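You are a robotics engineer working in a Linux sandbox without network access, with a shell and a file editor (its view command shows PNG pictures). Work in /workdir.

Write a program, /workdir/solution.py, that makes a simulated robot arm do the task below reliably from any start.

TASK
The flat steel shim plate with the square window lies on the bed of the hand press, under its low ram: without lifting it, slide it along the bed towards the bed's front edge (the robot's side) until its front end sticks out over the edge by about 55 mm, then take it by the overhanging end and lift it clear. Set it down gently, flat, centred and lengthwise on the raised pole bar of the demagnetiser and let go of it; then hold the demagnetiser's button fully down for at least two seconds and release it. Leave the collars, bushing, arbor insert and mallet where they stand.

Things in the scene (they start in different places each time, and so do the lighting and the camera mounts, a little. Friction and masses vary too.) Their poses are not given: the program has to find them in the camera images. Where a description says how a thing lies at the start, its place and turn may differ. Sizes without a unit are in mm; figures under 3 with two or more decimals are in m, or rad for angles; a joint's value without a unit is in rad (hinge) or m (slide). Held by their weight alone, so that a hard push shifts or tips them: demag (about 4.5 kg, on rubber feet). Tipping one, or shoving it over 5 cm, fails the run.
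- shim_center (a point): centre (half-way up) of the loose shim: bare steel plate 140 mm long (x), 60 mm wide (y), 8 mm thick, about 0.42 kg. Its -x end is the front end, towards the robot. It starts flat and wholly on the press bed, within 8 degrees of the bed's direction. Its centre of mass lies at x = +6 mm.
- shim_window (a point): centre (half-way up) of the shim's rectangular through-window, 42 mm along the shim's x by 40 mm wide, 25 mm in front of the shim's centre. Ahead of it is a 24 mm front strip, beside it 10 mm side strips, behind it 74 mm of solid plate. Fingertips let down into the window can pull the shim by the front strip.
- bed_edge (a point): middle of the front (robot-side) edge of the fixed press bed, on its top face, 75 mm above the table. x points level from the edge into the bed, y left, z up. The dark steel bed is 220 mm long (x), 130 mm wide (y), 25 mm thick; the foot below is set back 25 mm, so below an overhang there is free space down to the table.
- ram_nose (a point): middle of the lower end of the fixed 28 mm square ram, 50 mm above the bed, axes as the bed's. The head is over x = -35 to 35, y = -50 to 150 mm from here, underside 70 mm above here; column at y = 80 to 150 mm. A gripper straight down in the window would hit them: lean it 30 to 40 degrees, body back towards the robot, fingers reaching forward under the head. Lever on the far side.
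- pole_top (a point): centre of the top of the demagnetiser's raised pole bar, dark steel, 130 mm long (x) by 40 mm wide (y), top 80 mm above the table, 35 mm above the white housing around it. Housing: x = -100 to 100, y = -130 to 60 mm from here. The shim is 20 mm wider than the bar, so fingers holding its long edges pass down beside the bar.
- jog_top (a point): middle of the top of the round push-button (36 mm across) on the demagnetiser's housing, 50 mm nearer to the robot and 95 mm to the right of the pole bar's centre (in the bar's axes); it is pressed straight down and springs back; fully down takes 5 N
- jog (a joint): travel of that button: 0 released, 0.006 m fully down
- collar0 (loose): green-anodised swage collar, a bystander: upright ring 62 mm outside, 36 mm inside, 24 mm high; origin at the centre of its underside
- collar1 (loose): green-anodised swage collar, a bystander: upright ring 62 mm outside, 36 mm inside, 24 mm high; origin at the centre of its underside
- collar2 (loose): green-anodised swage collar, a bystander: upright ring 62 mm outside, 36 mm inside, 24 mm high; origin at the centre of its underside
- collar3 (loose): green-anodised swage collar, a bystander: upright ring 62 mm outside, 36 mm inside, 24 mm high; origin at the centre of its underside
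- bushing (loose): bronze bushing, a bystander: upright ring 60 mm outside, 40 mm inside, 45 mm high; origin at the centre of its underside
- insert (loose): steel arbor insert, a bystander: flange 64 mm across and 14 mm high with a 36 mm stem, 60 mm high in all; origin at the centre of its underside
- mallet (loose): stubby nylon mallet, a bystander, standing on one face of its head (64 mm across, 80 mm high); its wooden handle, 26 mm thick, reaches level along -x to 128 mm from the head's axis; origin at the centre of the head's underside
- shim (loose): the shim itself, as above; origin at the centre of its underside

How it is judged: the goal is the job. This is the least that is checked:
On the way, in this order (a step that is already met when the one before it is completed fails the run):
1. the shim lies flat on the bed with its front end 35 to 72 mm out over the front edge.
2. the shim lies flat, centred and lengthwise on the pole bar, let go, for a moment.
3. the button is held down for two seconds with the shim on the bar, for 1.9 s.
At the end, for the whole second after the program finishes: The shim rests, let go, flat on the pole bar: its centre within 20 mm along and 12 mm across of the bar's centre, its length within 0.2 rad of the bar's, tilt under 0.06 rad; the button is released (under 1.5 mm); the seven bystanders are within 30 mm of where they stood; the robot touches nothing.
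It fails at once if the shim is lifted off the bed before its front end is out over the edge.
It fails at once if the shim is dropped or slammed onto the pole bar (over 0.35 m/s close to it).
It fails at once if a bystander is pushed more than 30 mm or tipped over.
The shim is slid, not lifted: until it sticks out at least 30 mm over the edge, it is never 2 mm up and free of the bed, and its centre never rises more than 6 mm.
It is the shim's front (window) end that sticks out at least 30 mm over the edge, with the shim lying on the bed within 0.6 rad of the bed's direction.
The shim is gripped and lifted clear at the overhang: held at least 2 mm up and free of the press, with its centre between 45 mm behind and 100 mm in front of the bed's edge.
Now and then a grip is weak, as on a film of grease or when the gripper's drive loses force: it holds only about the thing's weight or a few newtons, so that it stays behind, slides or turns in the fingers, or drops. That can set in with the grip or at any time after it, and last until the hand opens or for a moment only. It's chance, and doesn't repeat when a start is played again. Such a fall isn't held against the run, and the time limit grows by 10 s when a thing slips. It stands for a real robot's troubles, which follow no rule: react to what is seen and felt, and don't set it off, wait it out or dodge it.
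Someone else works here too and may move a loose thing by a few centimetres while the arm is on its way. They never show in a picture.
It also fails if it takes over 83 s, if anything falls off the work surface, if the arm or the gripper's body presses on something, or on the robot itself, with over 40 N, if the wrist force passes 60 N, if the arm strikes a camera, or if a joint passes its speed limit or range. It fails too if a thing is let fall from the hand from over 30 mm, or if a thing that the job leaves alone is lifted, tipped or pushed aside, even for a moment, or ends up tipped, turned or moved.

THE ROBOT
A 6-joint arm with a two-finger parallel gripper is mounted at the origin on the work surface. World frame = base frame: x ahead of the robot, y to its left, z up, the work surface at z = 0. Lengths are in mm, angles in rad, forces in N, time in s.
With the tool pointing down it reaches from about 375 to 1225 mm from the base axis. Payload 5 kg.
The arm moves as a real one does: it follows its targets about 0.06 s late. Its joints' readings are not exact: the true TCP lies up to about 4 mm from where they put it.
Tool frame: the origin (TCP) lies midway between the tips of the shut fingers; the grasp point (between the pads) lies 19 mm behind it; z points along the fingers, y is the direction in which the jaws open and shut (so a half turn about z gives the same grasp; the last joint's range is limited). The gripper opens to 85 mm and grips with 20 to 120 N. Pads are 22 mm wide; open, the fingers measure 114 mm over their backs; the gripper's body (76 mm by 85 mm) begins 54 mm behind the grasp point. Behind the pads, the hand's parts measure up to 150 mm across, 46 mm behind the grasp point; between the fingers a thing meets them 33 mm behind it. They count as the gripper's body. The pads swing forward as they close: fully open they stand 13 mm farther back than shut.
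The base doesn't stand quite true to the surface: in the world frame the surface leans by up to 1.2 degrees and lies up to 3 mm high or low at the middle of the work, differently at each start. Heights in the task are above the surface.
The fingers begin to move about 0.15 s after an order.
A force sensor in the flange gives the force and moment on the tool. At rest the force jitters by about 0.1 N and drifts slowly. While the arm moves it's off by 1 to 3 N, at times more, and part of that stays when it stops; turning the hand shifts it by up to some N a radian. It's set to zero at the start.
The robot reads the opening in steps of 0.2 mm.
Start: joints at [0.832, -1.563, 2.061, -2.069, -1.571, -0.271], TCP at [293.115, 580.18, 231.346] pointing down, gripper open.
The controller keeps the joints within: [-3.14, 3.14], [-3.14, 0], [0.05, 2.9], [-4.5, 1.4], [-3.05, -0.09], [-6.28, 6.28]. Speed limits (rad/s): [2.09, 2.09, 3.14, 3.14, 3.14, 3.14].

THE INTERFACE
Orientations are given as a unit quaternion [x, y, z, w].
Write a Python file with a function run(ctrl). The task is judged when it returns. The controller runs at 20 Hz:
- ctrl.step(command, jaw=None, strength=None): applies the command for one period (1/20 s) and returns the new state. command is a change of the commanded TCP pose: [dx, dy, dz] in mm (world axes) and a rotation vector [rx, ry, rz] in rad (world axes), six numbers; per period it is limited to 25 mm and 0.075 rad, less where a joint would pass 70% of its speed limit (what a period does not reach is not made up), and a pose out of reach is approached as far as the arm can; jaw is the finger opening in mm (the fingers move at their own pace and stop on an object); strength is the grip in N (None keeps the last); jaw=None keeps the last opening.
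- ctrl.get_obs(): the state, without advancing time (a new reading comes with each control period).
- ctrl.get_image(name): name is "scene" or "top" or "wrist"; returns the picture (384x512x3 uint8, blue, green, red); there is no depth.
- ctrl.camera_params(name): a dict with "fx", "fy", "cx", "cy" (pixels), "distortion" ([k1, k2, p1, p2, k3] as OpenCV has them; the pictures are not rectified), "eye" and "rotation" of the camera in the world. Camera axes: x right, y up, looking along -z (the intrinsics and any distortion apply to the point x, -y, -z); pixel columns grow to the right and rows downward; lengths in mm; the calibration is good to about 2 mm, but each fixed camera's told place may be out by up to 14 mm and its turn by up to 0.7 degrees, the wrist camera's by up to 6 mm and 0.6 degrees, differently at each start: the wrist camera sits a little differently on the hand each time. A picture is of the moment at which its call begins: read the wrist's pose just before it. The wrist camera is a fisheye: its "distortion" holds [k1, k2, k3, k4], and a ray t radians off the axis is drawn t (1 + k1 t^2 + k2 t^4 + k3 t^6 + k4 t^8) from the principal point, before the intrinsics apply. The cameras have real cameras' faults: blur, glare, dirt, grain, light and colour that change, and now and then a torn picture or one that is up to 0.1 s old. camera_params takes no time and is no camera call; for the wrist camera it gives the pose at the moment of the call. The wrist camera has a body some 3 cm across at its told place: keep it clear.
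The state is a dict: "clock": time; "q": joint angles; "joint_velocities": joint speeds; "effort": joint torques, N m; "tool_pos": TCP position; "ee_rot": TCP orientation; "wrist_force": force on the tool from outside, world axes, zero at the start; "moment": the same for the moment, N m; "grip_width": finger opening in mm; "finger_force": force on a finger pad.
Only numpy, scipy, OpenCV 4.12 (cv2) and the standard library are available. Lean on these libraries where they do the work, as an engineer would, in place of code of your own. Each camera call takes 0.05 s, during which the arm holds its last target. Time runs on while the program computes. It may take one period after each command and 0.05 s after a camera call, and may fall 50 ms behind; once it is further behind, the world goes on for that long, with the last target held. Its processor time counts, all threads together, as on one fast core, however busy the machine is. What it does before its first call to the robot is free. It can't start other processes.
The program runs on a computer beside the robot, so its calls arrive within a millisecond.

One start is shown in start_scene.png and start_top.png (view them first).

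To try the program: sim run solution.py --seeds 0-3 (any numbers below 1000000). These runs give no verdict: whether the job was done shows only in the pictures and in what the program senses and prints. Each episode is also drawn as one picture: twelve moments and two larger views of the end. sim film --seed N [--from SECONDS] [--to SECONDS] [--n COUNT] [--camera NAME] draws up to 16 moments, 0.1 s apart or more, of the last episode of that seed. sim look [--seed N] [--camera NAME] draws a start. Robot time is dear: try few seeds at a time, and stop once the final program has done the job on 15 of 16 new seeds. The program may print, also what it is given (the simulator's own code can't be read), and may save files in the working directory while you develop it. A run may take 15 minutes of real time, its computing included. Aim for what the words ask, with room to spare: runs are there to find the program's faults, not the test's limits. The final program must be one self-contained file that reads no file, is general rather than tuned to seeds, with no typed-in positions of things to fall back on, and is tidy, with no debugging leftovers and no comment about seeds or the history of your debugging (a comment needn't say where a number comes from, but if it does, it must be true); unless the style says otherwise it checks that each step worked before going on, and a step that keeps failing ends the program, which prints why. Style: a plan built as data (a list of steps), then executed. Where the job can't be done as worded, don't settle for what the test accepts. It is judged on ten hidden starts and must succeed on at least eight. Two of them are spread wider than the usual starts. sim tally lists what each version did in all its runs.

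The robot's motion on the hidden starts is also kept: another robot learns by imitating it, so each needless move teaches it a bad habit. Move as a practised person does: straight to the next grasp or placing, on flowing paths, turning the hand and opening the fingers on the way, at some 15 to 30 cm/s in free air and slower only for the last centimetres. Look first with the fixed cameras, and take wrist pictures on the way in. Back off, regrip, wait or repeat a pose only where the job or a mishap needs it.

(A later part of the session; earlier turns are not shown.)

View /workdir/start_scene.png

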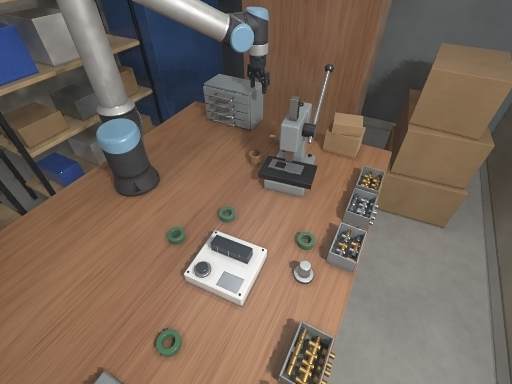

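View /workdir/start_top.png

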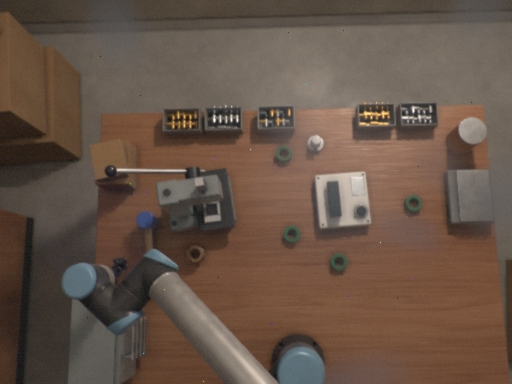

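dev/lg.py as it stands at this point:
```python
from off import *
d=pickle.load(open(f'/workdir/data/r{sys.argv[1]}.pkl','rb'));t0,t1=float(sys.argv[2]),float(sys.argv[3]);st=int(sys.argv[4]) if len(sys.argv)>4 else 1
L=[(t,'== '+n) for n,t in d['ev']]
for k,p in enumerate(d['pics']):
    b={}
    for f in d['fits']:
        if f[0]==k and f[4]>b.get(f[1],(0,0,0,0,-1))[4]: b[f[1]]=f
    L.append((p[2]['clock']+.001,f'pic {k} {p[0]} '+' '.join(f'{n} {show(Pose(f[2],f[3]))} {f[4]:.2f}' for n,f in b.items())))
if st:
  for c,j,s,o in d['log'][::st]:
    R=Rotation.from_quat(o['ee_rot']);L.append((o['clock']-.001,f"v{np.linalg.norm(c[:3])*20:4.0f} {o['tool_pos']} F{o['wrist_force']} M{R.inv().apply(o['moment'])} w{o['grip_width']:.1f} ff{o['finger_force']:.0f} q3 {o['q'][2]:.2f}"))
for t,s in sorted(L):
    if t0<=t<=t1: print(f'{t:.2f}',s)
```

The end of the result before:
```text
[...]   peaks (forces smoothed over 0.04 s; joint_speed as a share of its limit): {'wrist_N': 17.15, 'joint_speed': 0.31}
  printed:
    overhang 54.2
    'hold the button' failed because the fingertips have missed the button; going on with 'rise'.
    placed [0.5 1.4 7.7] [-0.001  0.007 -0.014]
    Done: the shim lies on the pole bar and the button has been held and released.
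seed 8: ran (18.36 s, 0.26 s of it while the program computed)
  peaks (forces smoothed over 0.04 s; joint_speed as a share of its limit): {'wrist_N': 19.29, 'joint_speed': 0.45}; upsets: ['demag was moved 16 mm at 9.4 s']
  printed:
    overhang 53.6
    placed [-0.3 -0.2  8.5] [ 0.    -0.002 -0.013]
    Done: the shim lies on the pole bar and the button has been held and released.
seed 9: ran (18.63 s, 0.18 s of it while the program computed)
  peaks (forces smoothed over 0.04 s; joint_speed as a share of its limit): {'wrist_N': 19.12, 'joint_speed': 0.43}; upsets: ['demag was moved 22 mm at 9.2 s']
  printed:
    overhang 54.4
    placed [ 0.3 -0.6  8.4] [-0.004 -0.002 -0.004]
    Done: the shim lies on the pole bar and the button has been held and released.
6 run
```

```bash
cd /workdir; python3 dev/lg.py 4 4.5 11.5 0;  python3 dev/lg.py 4 9.2 10.6; echo; python3 dev/lg.py 6 10 30 0; python3 dev/lg.py 6 11.6 14 | cut -c1-100;  python3 dev/lg.py 7 10 30 0
```

```text
5.65 pic 6 wrist SHIM [533.83 283.06  83.96  -7.59   0.26   0.12] 0.91 PRESS [516.07 284.47  76.64  -7.46   0.84  -0.09] 0.86
5.70 == grip the overhang
6.10 pic 7 wrist SHIM [532.42 284.15  87.4   -8.77   0.81  -0.11] 0.84
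7.05 == lift clear
7.50 pic 8 wrist SHIM [533.12 283.93 105.58  -8.99   1.55  -0.31] 0.89
7.55 == carry
9.55 pic 9 wrist DEMAG [ 669.17 -193.39   80.93   -1.06    0.24   -0.79] 0.76 SHIM [ 644.31 -158.61  112.21   -1.31    0.94   -0.28] 0.79
9.70 pic 10 wrist SHIM [ 650.54 -177.69  111.72   -0.81    1.21   -0.29] 0.82
9.80 pic 11 wrist SHIM [ 654.25 -185.95  111.59   -0.36    1.07    0.01] 0.83
9.90 pic 12 wrist SHIM [ 657.5  -189.66  109.91   -0.53    1.53   -0.16] 0.84
10.10 pic 13 wrist SHIM [ 666.74 -193.13  104.96   -0.96   -0.19   -0.63] 0.83
10.15 pic 14 wrist DEMAG [ 671.5  -194.44   79.82   -0.94    0.52   -0.17] 0.76 SHIM [ 668.57 -193.22  103.83   -0.88   -0.4    -0.67] 0.80
10.20 == set down
10.85 == save the shim
11.05 pic 15 wrist SHIM [ 671.98 -193.92   92.85   -1.      2.23   -0.2 ] 0.82
11.32 == let go
9.25 v 274 [584.87 -80.45  92.01] F[ 0.44  3.78 -5.38] M[ 0.15 -0.73  0.05] w57.1 ff118 q3 2.39
9.30 v 274 [588.89 -93.54  92.  ] F[ 0.56  4.7  -4.66] M[ 0.15 -0.73  0.06] w57.1 ff118 q3 2.38
9.35 v 274 [ 592.9  -106.64   91.99] F[-0.41  4.67 -3.55] M[ 0.16 -0.73  0.05] w57.1 ff118 q3 2.37
9.40 v 274 [ 596.92 -119.73   91.98] F[-0.73  4.93 -4.87] M[ 0.16 -0.74  0.05] w57.1 ff118 q3 2.36
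9.45 v 270 [ 600.93 -132.79   91.97] F[ 0.3   4.3  -4.55] M[ 0.12 -0.71  0.05] w57.1 ff118 q3 2.35
9.50 v 255 [ 604.87 -145.63   91.97] F[-0.09  3.4  -5.02] M[ 0.06 -0.71  0.05] w57.1 ff118 q3 2.34
9.55 v 227 [ 608.61 -157.8    91.98] F[ 1.06  3.48 -3.5 ] M[-0.03 -0.67  0.05] w57.1 ff118 q3 2.32
9.55 pic 9 wrist DEMAG [ 669.17 -193.39   80.93   -1.06    0.24   -0.79] 0.76 SHIM [ 644.31 -158.61  112.21   -1.31    0.94   -0.28] 0.79
9.65 v 187 [ 612.77 -171.11   92.1 ] F[-1.11  8.39 -3.83] M[ 0.91 -0.89  0.01] w57.1 ff118 q3 2.31
9.70 v 145 [ 614.77 -177.39   91.53] F[-1.41  3.75 -4.29] M[ 0.1  -0.86  0.04] w57.1 ff118 q3 2.30
9.70 pic 10 wrist SHIM [ 650.54 -177.69  111.72   -0.81    1.21   -0.29] 0.82
9.80 v 112 [ 618.52 -185.55   91.03] F[-1.42  5.52 -3.12] M[ 0.47 -0.9   0.02] w57.1 ff118 q3 2.29
9.80 pic 11 wrist SHIM [ 654.25 -185.95  111.59   -0.36    1.07    0.01] 0.83
9.90 v  96 [ 621.73 -189.22   89.39] F[-3.16  5.11 -3.16] M[ 0.38 -0.93  0.04] w57.1 ff118 q3 2.29
9.90 pic 12 wrist SHIM [ 657.5  -189.66  109.91   -0.53    1.53   -0.16] 0.84
10.00 v  88 [ 625.24 -191.39   87.22] F[-2.39  4.07 -3.02] M[ 0.24 -0.93  0.04] w57.1 ff118 q3 2.28
10.05 v  73 [ 628.   -192.15   85.35] F[-2.07  3.83 -4.79] M[ 0.11 -0.77  0.05] w57.1 ff118 q3 2.28
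10.10 v  48 [ 630.84 -192.63   83.48] F[-0.07  4.29 -5.21] M[ 0.13 -0.65  0.05] w57.1 ff118 q3 2.27
10.10 pic 13 wrist SHIM [ 666.74 -193.13  104.96   -0.96   -0.19   -0.63] 0.83
10.15 pic 14 wrist DEMAG [ 671.5  -194.44   79.82   -0.94    0.52   -0.17] 0.76 SHIM [ 668.57 -193.22  103.83   -0.88   -0.4    -0.67] 0.80
10.20 == set down
10.25 v  24 [ 633.2  -192.67   81.5 ] F[-1.03  4.42 -3.79] M[ 0.19 -0.8   0.04] w57.1 ff118 q3 2.27
10.30 v  17 [ 633.82 -192.75   80.98] F[-0.55  4.23 -4.31] M[ 0.18 -0.7   0.04] w57.1 ff118 q3 2.27
10.35 v  28 [ 634.25 -192.8    80.15] F[-0.18  4.39 -4.42] M[ 0.19 -0.69  0.05] w57.1 ff118 q3 2.27
10.40 v  44 [ 634.52 -193.     78.78] F[-0.74  4.78 -3.67] M[ 0.17 -0.71  0.04] w57.1 ff118 q3 2.27
10.45 v  54 [ 634.87 -193.11   76.72] F[-0.72  4.27 -4.17] M[ 0.19 -0.71  0.04] w57.1 ff118 q3 2.27
10.50 v  54 [ 635.26 -193.26   74.16] F[-0.95  3.67 -4.65] M[ 0.17 -0.72  0.04] w57.1 ff118 q3 2.27
10.55 v  44 [ 635.63 -193.42   71.54] F[-0.52  4.24 -3.7 ] M[ 0.18 -0.59  0.04] w57.1 ff118 q3 2.27
10.60 v  31 [ 636.75 -193.97   70.27] F[-5.56  7.33 34.76] M[ 1.61 -0.33 -0.  ] w57.1 ff122 q3 2.27

10.00 pic 10 wrist DEMAG [ 451.97 -296.38   82.58    7.83    0.59    0.5 ] 0.68 SHIM [ 453.04 -297.85  103.99    7.44    1.89    0.17] 0.72
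10.05 == set down
10.55 == let go
11.20 pic 11 wrist SHIM [ 452.16 -295.87   98.3     8.05    0.16    0.09] 0.68 DEMAG [ 452.24 -296.57   90.73    7.73    0.52    0.71] 0.69
11.25 == hold the button
13.90 == rise
14.80 pic 12 wrist SHIM [ 451.31 -297.92   95.8     7.78    0.73   -1.61] 0.67 DEMAG [ 452.79 -295.89   83.31    7.96    0.61    0.76] 0.64
14.85 == hold the button
18.90 == release the button
19.55 pic 13 wrist SHIM [ 452.77 -295.97   92.64    7.68    0.61   -0.05] 0.75 DEMAG [ 452.88 -296.14   83.68    7.93    0.75    0.8 ] 0.65
11.65 v 195 [ 416.63 -334.49  112.48] F[ 2.76 -3.4   0.5 ] M[-0.07 -0.13 -0.13] w42.9 ff0 q3 2.41
11.70 v 195 [ 416.53 -344.26  113.37] F[ 3.85 -2.62  0.56] M[-0.12 -0.11 -0.12] w35.1 ff0 q3 2.39
11.75 v 195 [ 416.41 -354.03  114.23] F[ 3.45 -3.16  0.78] M[-0.12 -0.06 -0.13] w27.3 ff0 q3 2.37
11.80 v 190 [ 416.28 -363.73  115.08] F[ 3.11 -3.09  1.  ] M[-0.14 -0.03 -0.12] w19.7 ff0 q3 2.35
11.85 v 172 [ 416.17 -373.12  115.89] F[ 3.97 -3.47  0.97] M[-0.17  0.02 -0.12] w12.3 ff0 q3 2.34
11.90 v 139 [ 416.09 -381.66  116.48] F[ 1.93 -3.97  1.16] M[-0.24  0.04 -0.11] w4.7 ff0 q3 2.32
11.95 v  99 [ 416.05 -388.67  116.46] F[ 2.73 -5.06  0.46] M[-0.3   0.07 -0.13] w0.2 ff0 q3 2.31
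12.00 v  74 [ 416.04 -393.68  115.41] F[ 2.08 -4.65  1.33] M[-0.31  0.08 -0.1 ] w0.0 ff0 q3 2.30
12.05 v  79 [ 415.99 -396.55  112.99] F[ 2.28 -3.99  1.21] M[-0.27  0.1  -0.13] w0.0 ff0 q3 2.30
12.10 v  95 [ 415.92 -397.75  109.25] F[ 2.05 -3.85  1.04] M[-0.22  0.09 -0.13] w0.0 ff0 q3 2.30
12.15 v 106 [ 415.81 -397.94  104.5 ] F[ 2.76 -3.33  0.93] M[-0.16  0.09 -0.13] w0.0 ff0 q3 2.30
12.20 v 106 [ 415.68 -397.76   99.2 ] F[ 2.41 -3.09  0.78] M[-0.13  0.08 -0.12] w0.0 ff0 q3 2.31
12.25 v  96 [ 415.55 -397.56   93.89] F[ 2.54 -3.9  -0.01] M[-0.13  0.09 -0.13] w0.0 ff0 q3 2.31
12.30 v  78 [ 415.43 -397.38   89.06] F[ 2.66 -3.19  0.33] M[-0.13  0.07 -0.12] w0.0 ff0 q3 2.32
12.35 v  54 [ 415.34 -397.27   85.19] F[ 2.76 -4.07  0.43] M[-0.14  0.06 -0.14] w0.0 ff0 q3 2.32
12.40 v  31 [ 415.28 -397.18   82.35] F[ 1.81 -2.89  0.24] M[-0.14  0.07 -0.12] w0.0 ff0 q3 2.32
12.45 v  28 [ 415.26 -397.17   80.59] F[ 2.15 -2.98  0.24] M[-0.14  0.08 -0.13] w0.0 ff0 q3 2.32
12.50 v  18 [ 415.29 -397.22   79.32] F[ 2.51 -2.94  0.39] M[-0.14  0.08 -0.14] w0.0 ff0 q3 2.32
12.55 v  15 [ 415.31 -397.25   78.41] F[ 2.88 -3.28  0.73] M[-0.14  0.1  -0.15] w0.0 ff0 q3 2.32
12.60 v  15 [ 415.33 -397.27   77.68] F[ 2.69 -3.49  0.59] M[-0.14  0.09 -0.15] w0.0 ff0 q3 2.32
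12.65 v  15 [ 415.35 -397.3    76.97] F[ 2.39 -3.52  0.69] M[-0.14  0.09 -0.14] w0.0 ff0 q3 2.33
12.70 v  15 [ 415.36 -397.31   76.25] F[ 2.11 -3.34  0.12] M[-0.14  0.09 -0.15] w0.0 ff0 q3 2.33
12.75 v  15 [ 415.36 -397.32   75.5 ] F[ 2.22 -3.26  0.07] M[-0.13  0.1  -0.14] w0.0 ff0 q3 2.33
12.80 v  15 [ 415.36 -397.32   74.76] F[ 1.96 -3.26  0.21] M[-0.13  0.08 -0.13] w0.0 ff0 q3 2.33
12.85 v  15 [ 415.36 -397.32   74.01] F[ 1.94 -3.46 -0.01] M[-0.12  0.09 -0.14] w0.0 ff0 q3 2.33
12.90 v  15 [ 415.36 -397.32   73.26] F[ 2.19 -2.73  0.01] M[-0.12  0.1  -0.13] w0.0 ff0 q3 2.33
12.95 v  15 [ 415.36 -397.32   72.51] F[ 2.52 -3.06  0.41] M[-0.13  0.09 -0.12] w0.0 ff0 q3 2.33
13.00 v  15 [ 415.36 -397.32   71.76] F[ 2.17 -3.1   0.35] M[-0.12  0.09 -0.12] w0.0 ff0 q3 2.33
13.05 v  15 [ 415.36 -397.32   71.01] F[ 3.05 -3.09 -0.15] M[-0.12  0.1  -0.13] w0.0 ff0 q3 2.33
13.10 v  15 [ 415.36 -397.32   70.26] F[ 2.52 -3.51  0.09] M[-0.12  0.09 -0.12] w0.0 ff0 q3 2.33
13.15 v  15 [ 415.36 -397.32   69.51] F[ 2.81 -2.83 -0.15] M[-0.12  0.09 -0.15] w0.0 ff0 q3 2.33
13.20 v  15 [ 415.36 -397.33   68.77] F[ 2.04 -2.52  1.27] M[ 0.01 -0.03 -0.13] w0.0 ff1 q3 2.33
13.25 v  15 [ 415.36 -397.34   68.05] F[ 1.48 -2.67  1.58] M[ 0.11 -0.12 -0.14] w0.0 ff1 q3 2.33
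13.30 v  15 [ 415.36 -397.34   67.31] F[ 1.52 -2.54  2.24] M[ 0.18 -0.18 -0.13] w0.0 ff1 q3 2.33
13.35 v  15 [ 415.35 -397.35   66.57] F[ 1.14 -2.41  2.74] M[ 0.24 -0.25 -0.14] w0.0 ff1 q3 2.33
13.40 v  14 [ 415.35 -397.35   65.83] F[ 1.1  -1.99  2.9 ] M[ 0.29 -0.3  -0.12] w0.0 ff2 q3 2.33
13.45 v  13 [ 415.34 -397.34   65.14] F[ 0.86 -1.97  3.46] M[ 0.35 -0.36 -0.13] w0.0 ff2 q3 2.33
13.50 v  11 [ 415.33 -397.35   64.5 ] F[ 0.26 -1.65  3.97] M[ 0.4  -0.4  -0.13] w0.0 ff2 q3 2.33
13.55 v   9 [ 415.33 -397.35   63.96] F[-0.01 -1.76  4.2 ] M[ 0.43 -0.45 -0.14] w0.0 ff2 q3 2.33
13.60 v   8 [ 415.33 -397.35   63.51] F[ 0.36 -1.62  4.73] M[ 0.46 -0.5  -0.12] w-0.0 ff2 q3 2.34
13.65 v   7 [ 415.32 -397.35   63.12] F[ 0.21 -1.67  5.04] M[ 0.51 -0.53 -0.13] w-0.0 ff2 q3 2.34
13.70 v   7 [ 415.34 -397.4    62.83] F[-1.66  0.42 11.27] M[ 1.17 -0.93 -0.12] w-0.0 ff6 q3 2.34
13.75 v   0 [ 415.38 -397.48   62.7 ] F[-2.85  2.78 16.79] M[ 1.94 -1.33 -0.13] w-0.0 ff8 q3 2.34
13.80 v   0 [ 415.39 -397.49   62.71] F[-3.37  2.91 16.18] M[ 2.   -1.37 -0.11] w-0.0 ff8 q3 2.34
13.85 v   0 [ 415.38 -397.48   62.72] F[-3.33  3.03 15.46] M[ 1.92 -1.34 -0.12] w-0.0 ff8 q3 2.34
13.90 v   0 [ 415.38 -397.48   62.73] F[-3.12  2.83 15.68] M[ 1.9  -1.33 -0.14] w-0.0 ff7 q3 2.34
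13.90 == rise
13.95 v   3 [ 415.38 -397.47   62.75] F[-3.23  2.54 14.42] M[ 1.8  -1.26 -0.13] w-0.0 ff7 q3 2.34
14.00 v  12 [ 415.35 -397.41   62.88] F[-1.68  0.86  8.65] M[ 1.24 -0.91 -0.13] w-0.0 ff4 q3 2.34
10.04 pic 14 wrist SHIM [ 538.   -251.28  101.58   -5.63    1.06   -0.05] 0.86
10.09 pic 15 wrist DEMAG [ 538.33 -253.31   75.47   -5.18   -0.03    0.57] 0.82 SHIM [ 537.93 -251.11  100.67   -5.77    1.11   -0.02] 0.87
10.14 == set down
10.74 == let go
11.39 pic 16 wrist SHIM [ 538.34 -252.9    91.61   -5.45   -0.03    0.87] 0.77 DEMAG [ 538.38 -254.02   84.71   -5.22   -0.3     1.04] 0.86
11.44 == hold the button
14.09 == rise
14.99 pic 17 wrist SHIM [ 537.44 -254.68   88.03   -4.95    0.04   -1.09] 0.78 DEMAG [ 538.32 -253.8    76.52   -5.18   -0.45    1.2 ] 0.76
15.04 == hold the button
19.09 == release the button
19.74 pic 18 wrist SHIM [ 538.84 -252.65   83.93   -5.18   -0.15    0.56] 0.82 DEMAG [ 538.29 -253.8    76.16   -5.14   -0.55    1.36] 0.76
```

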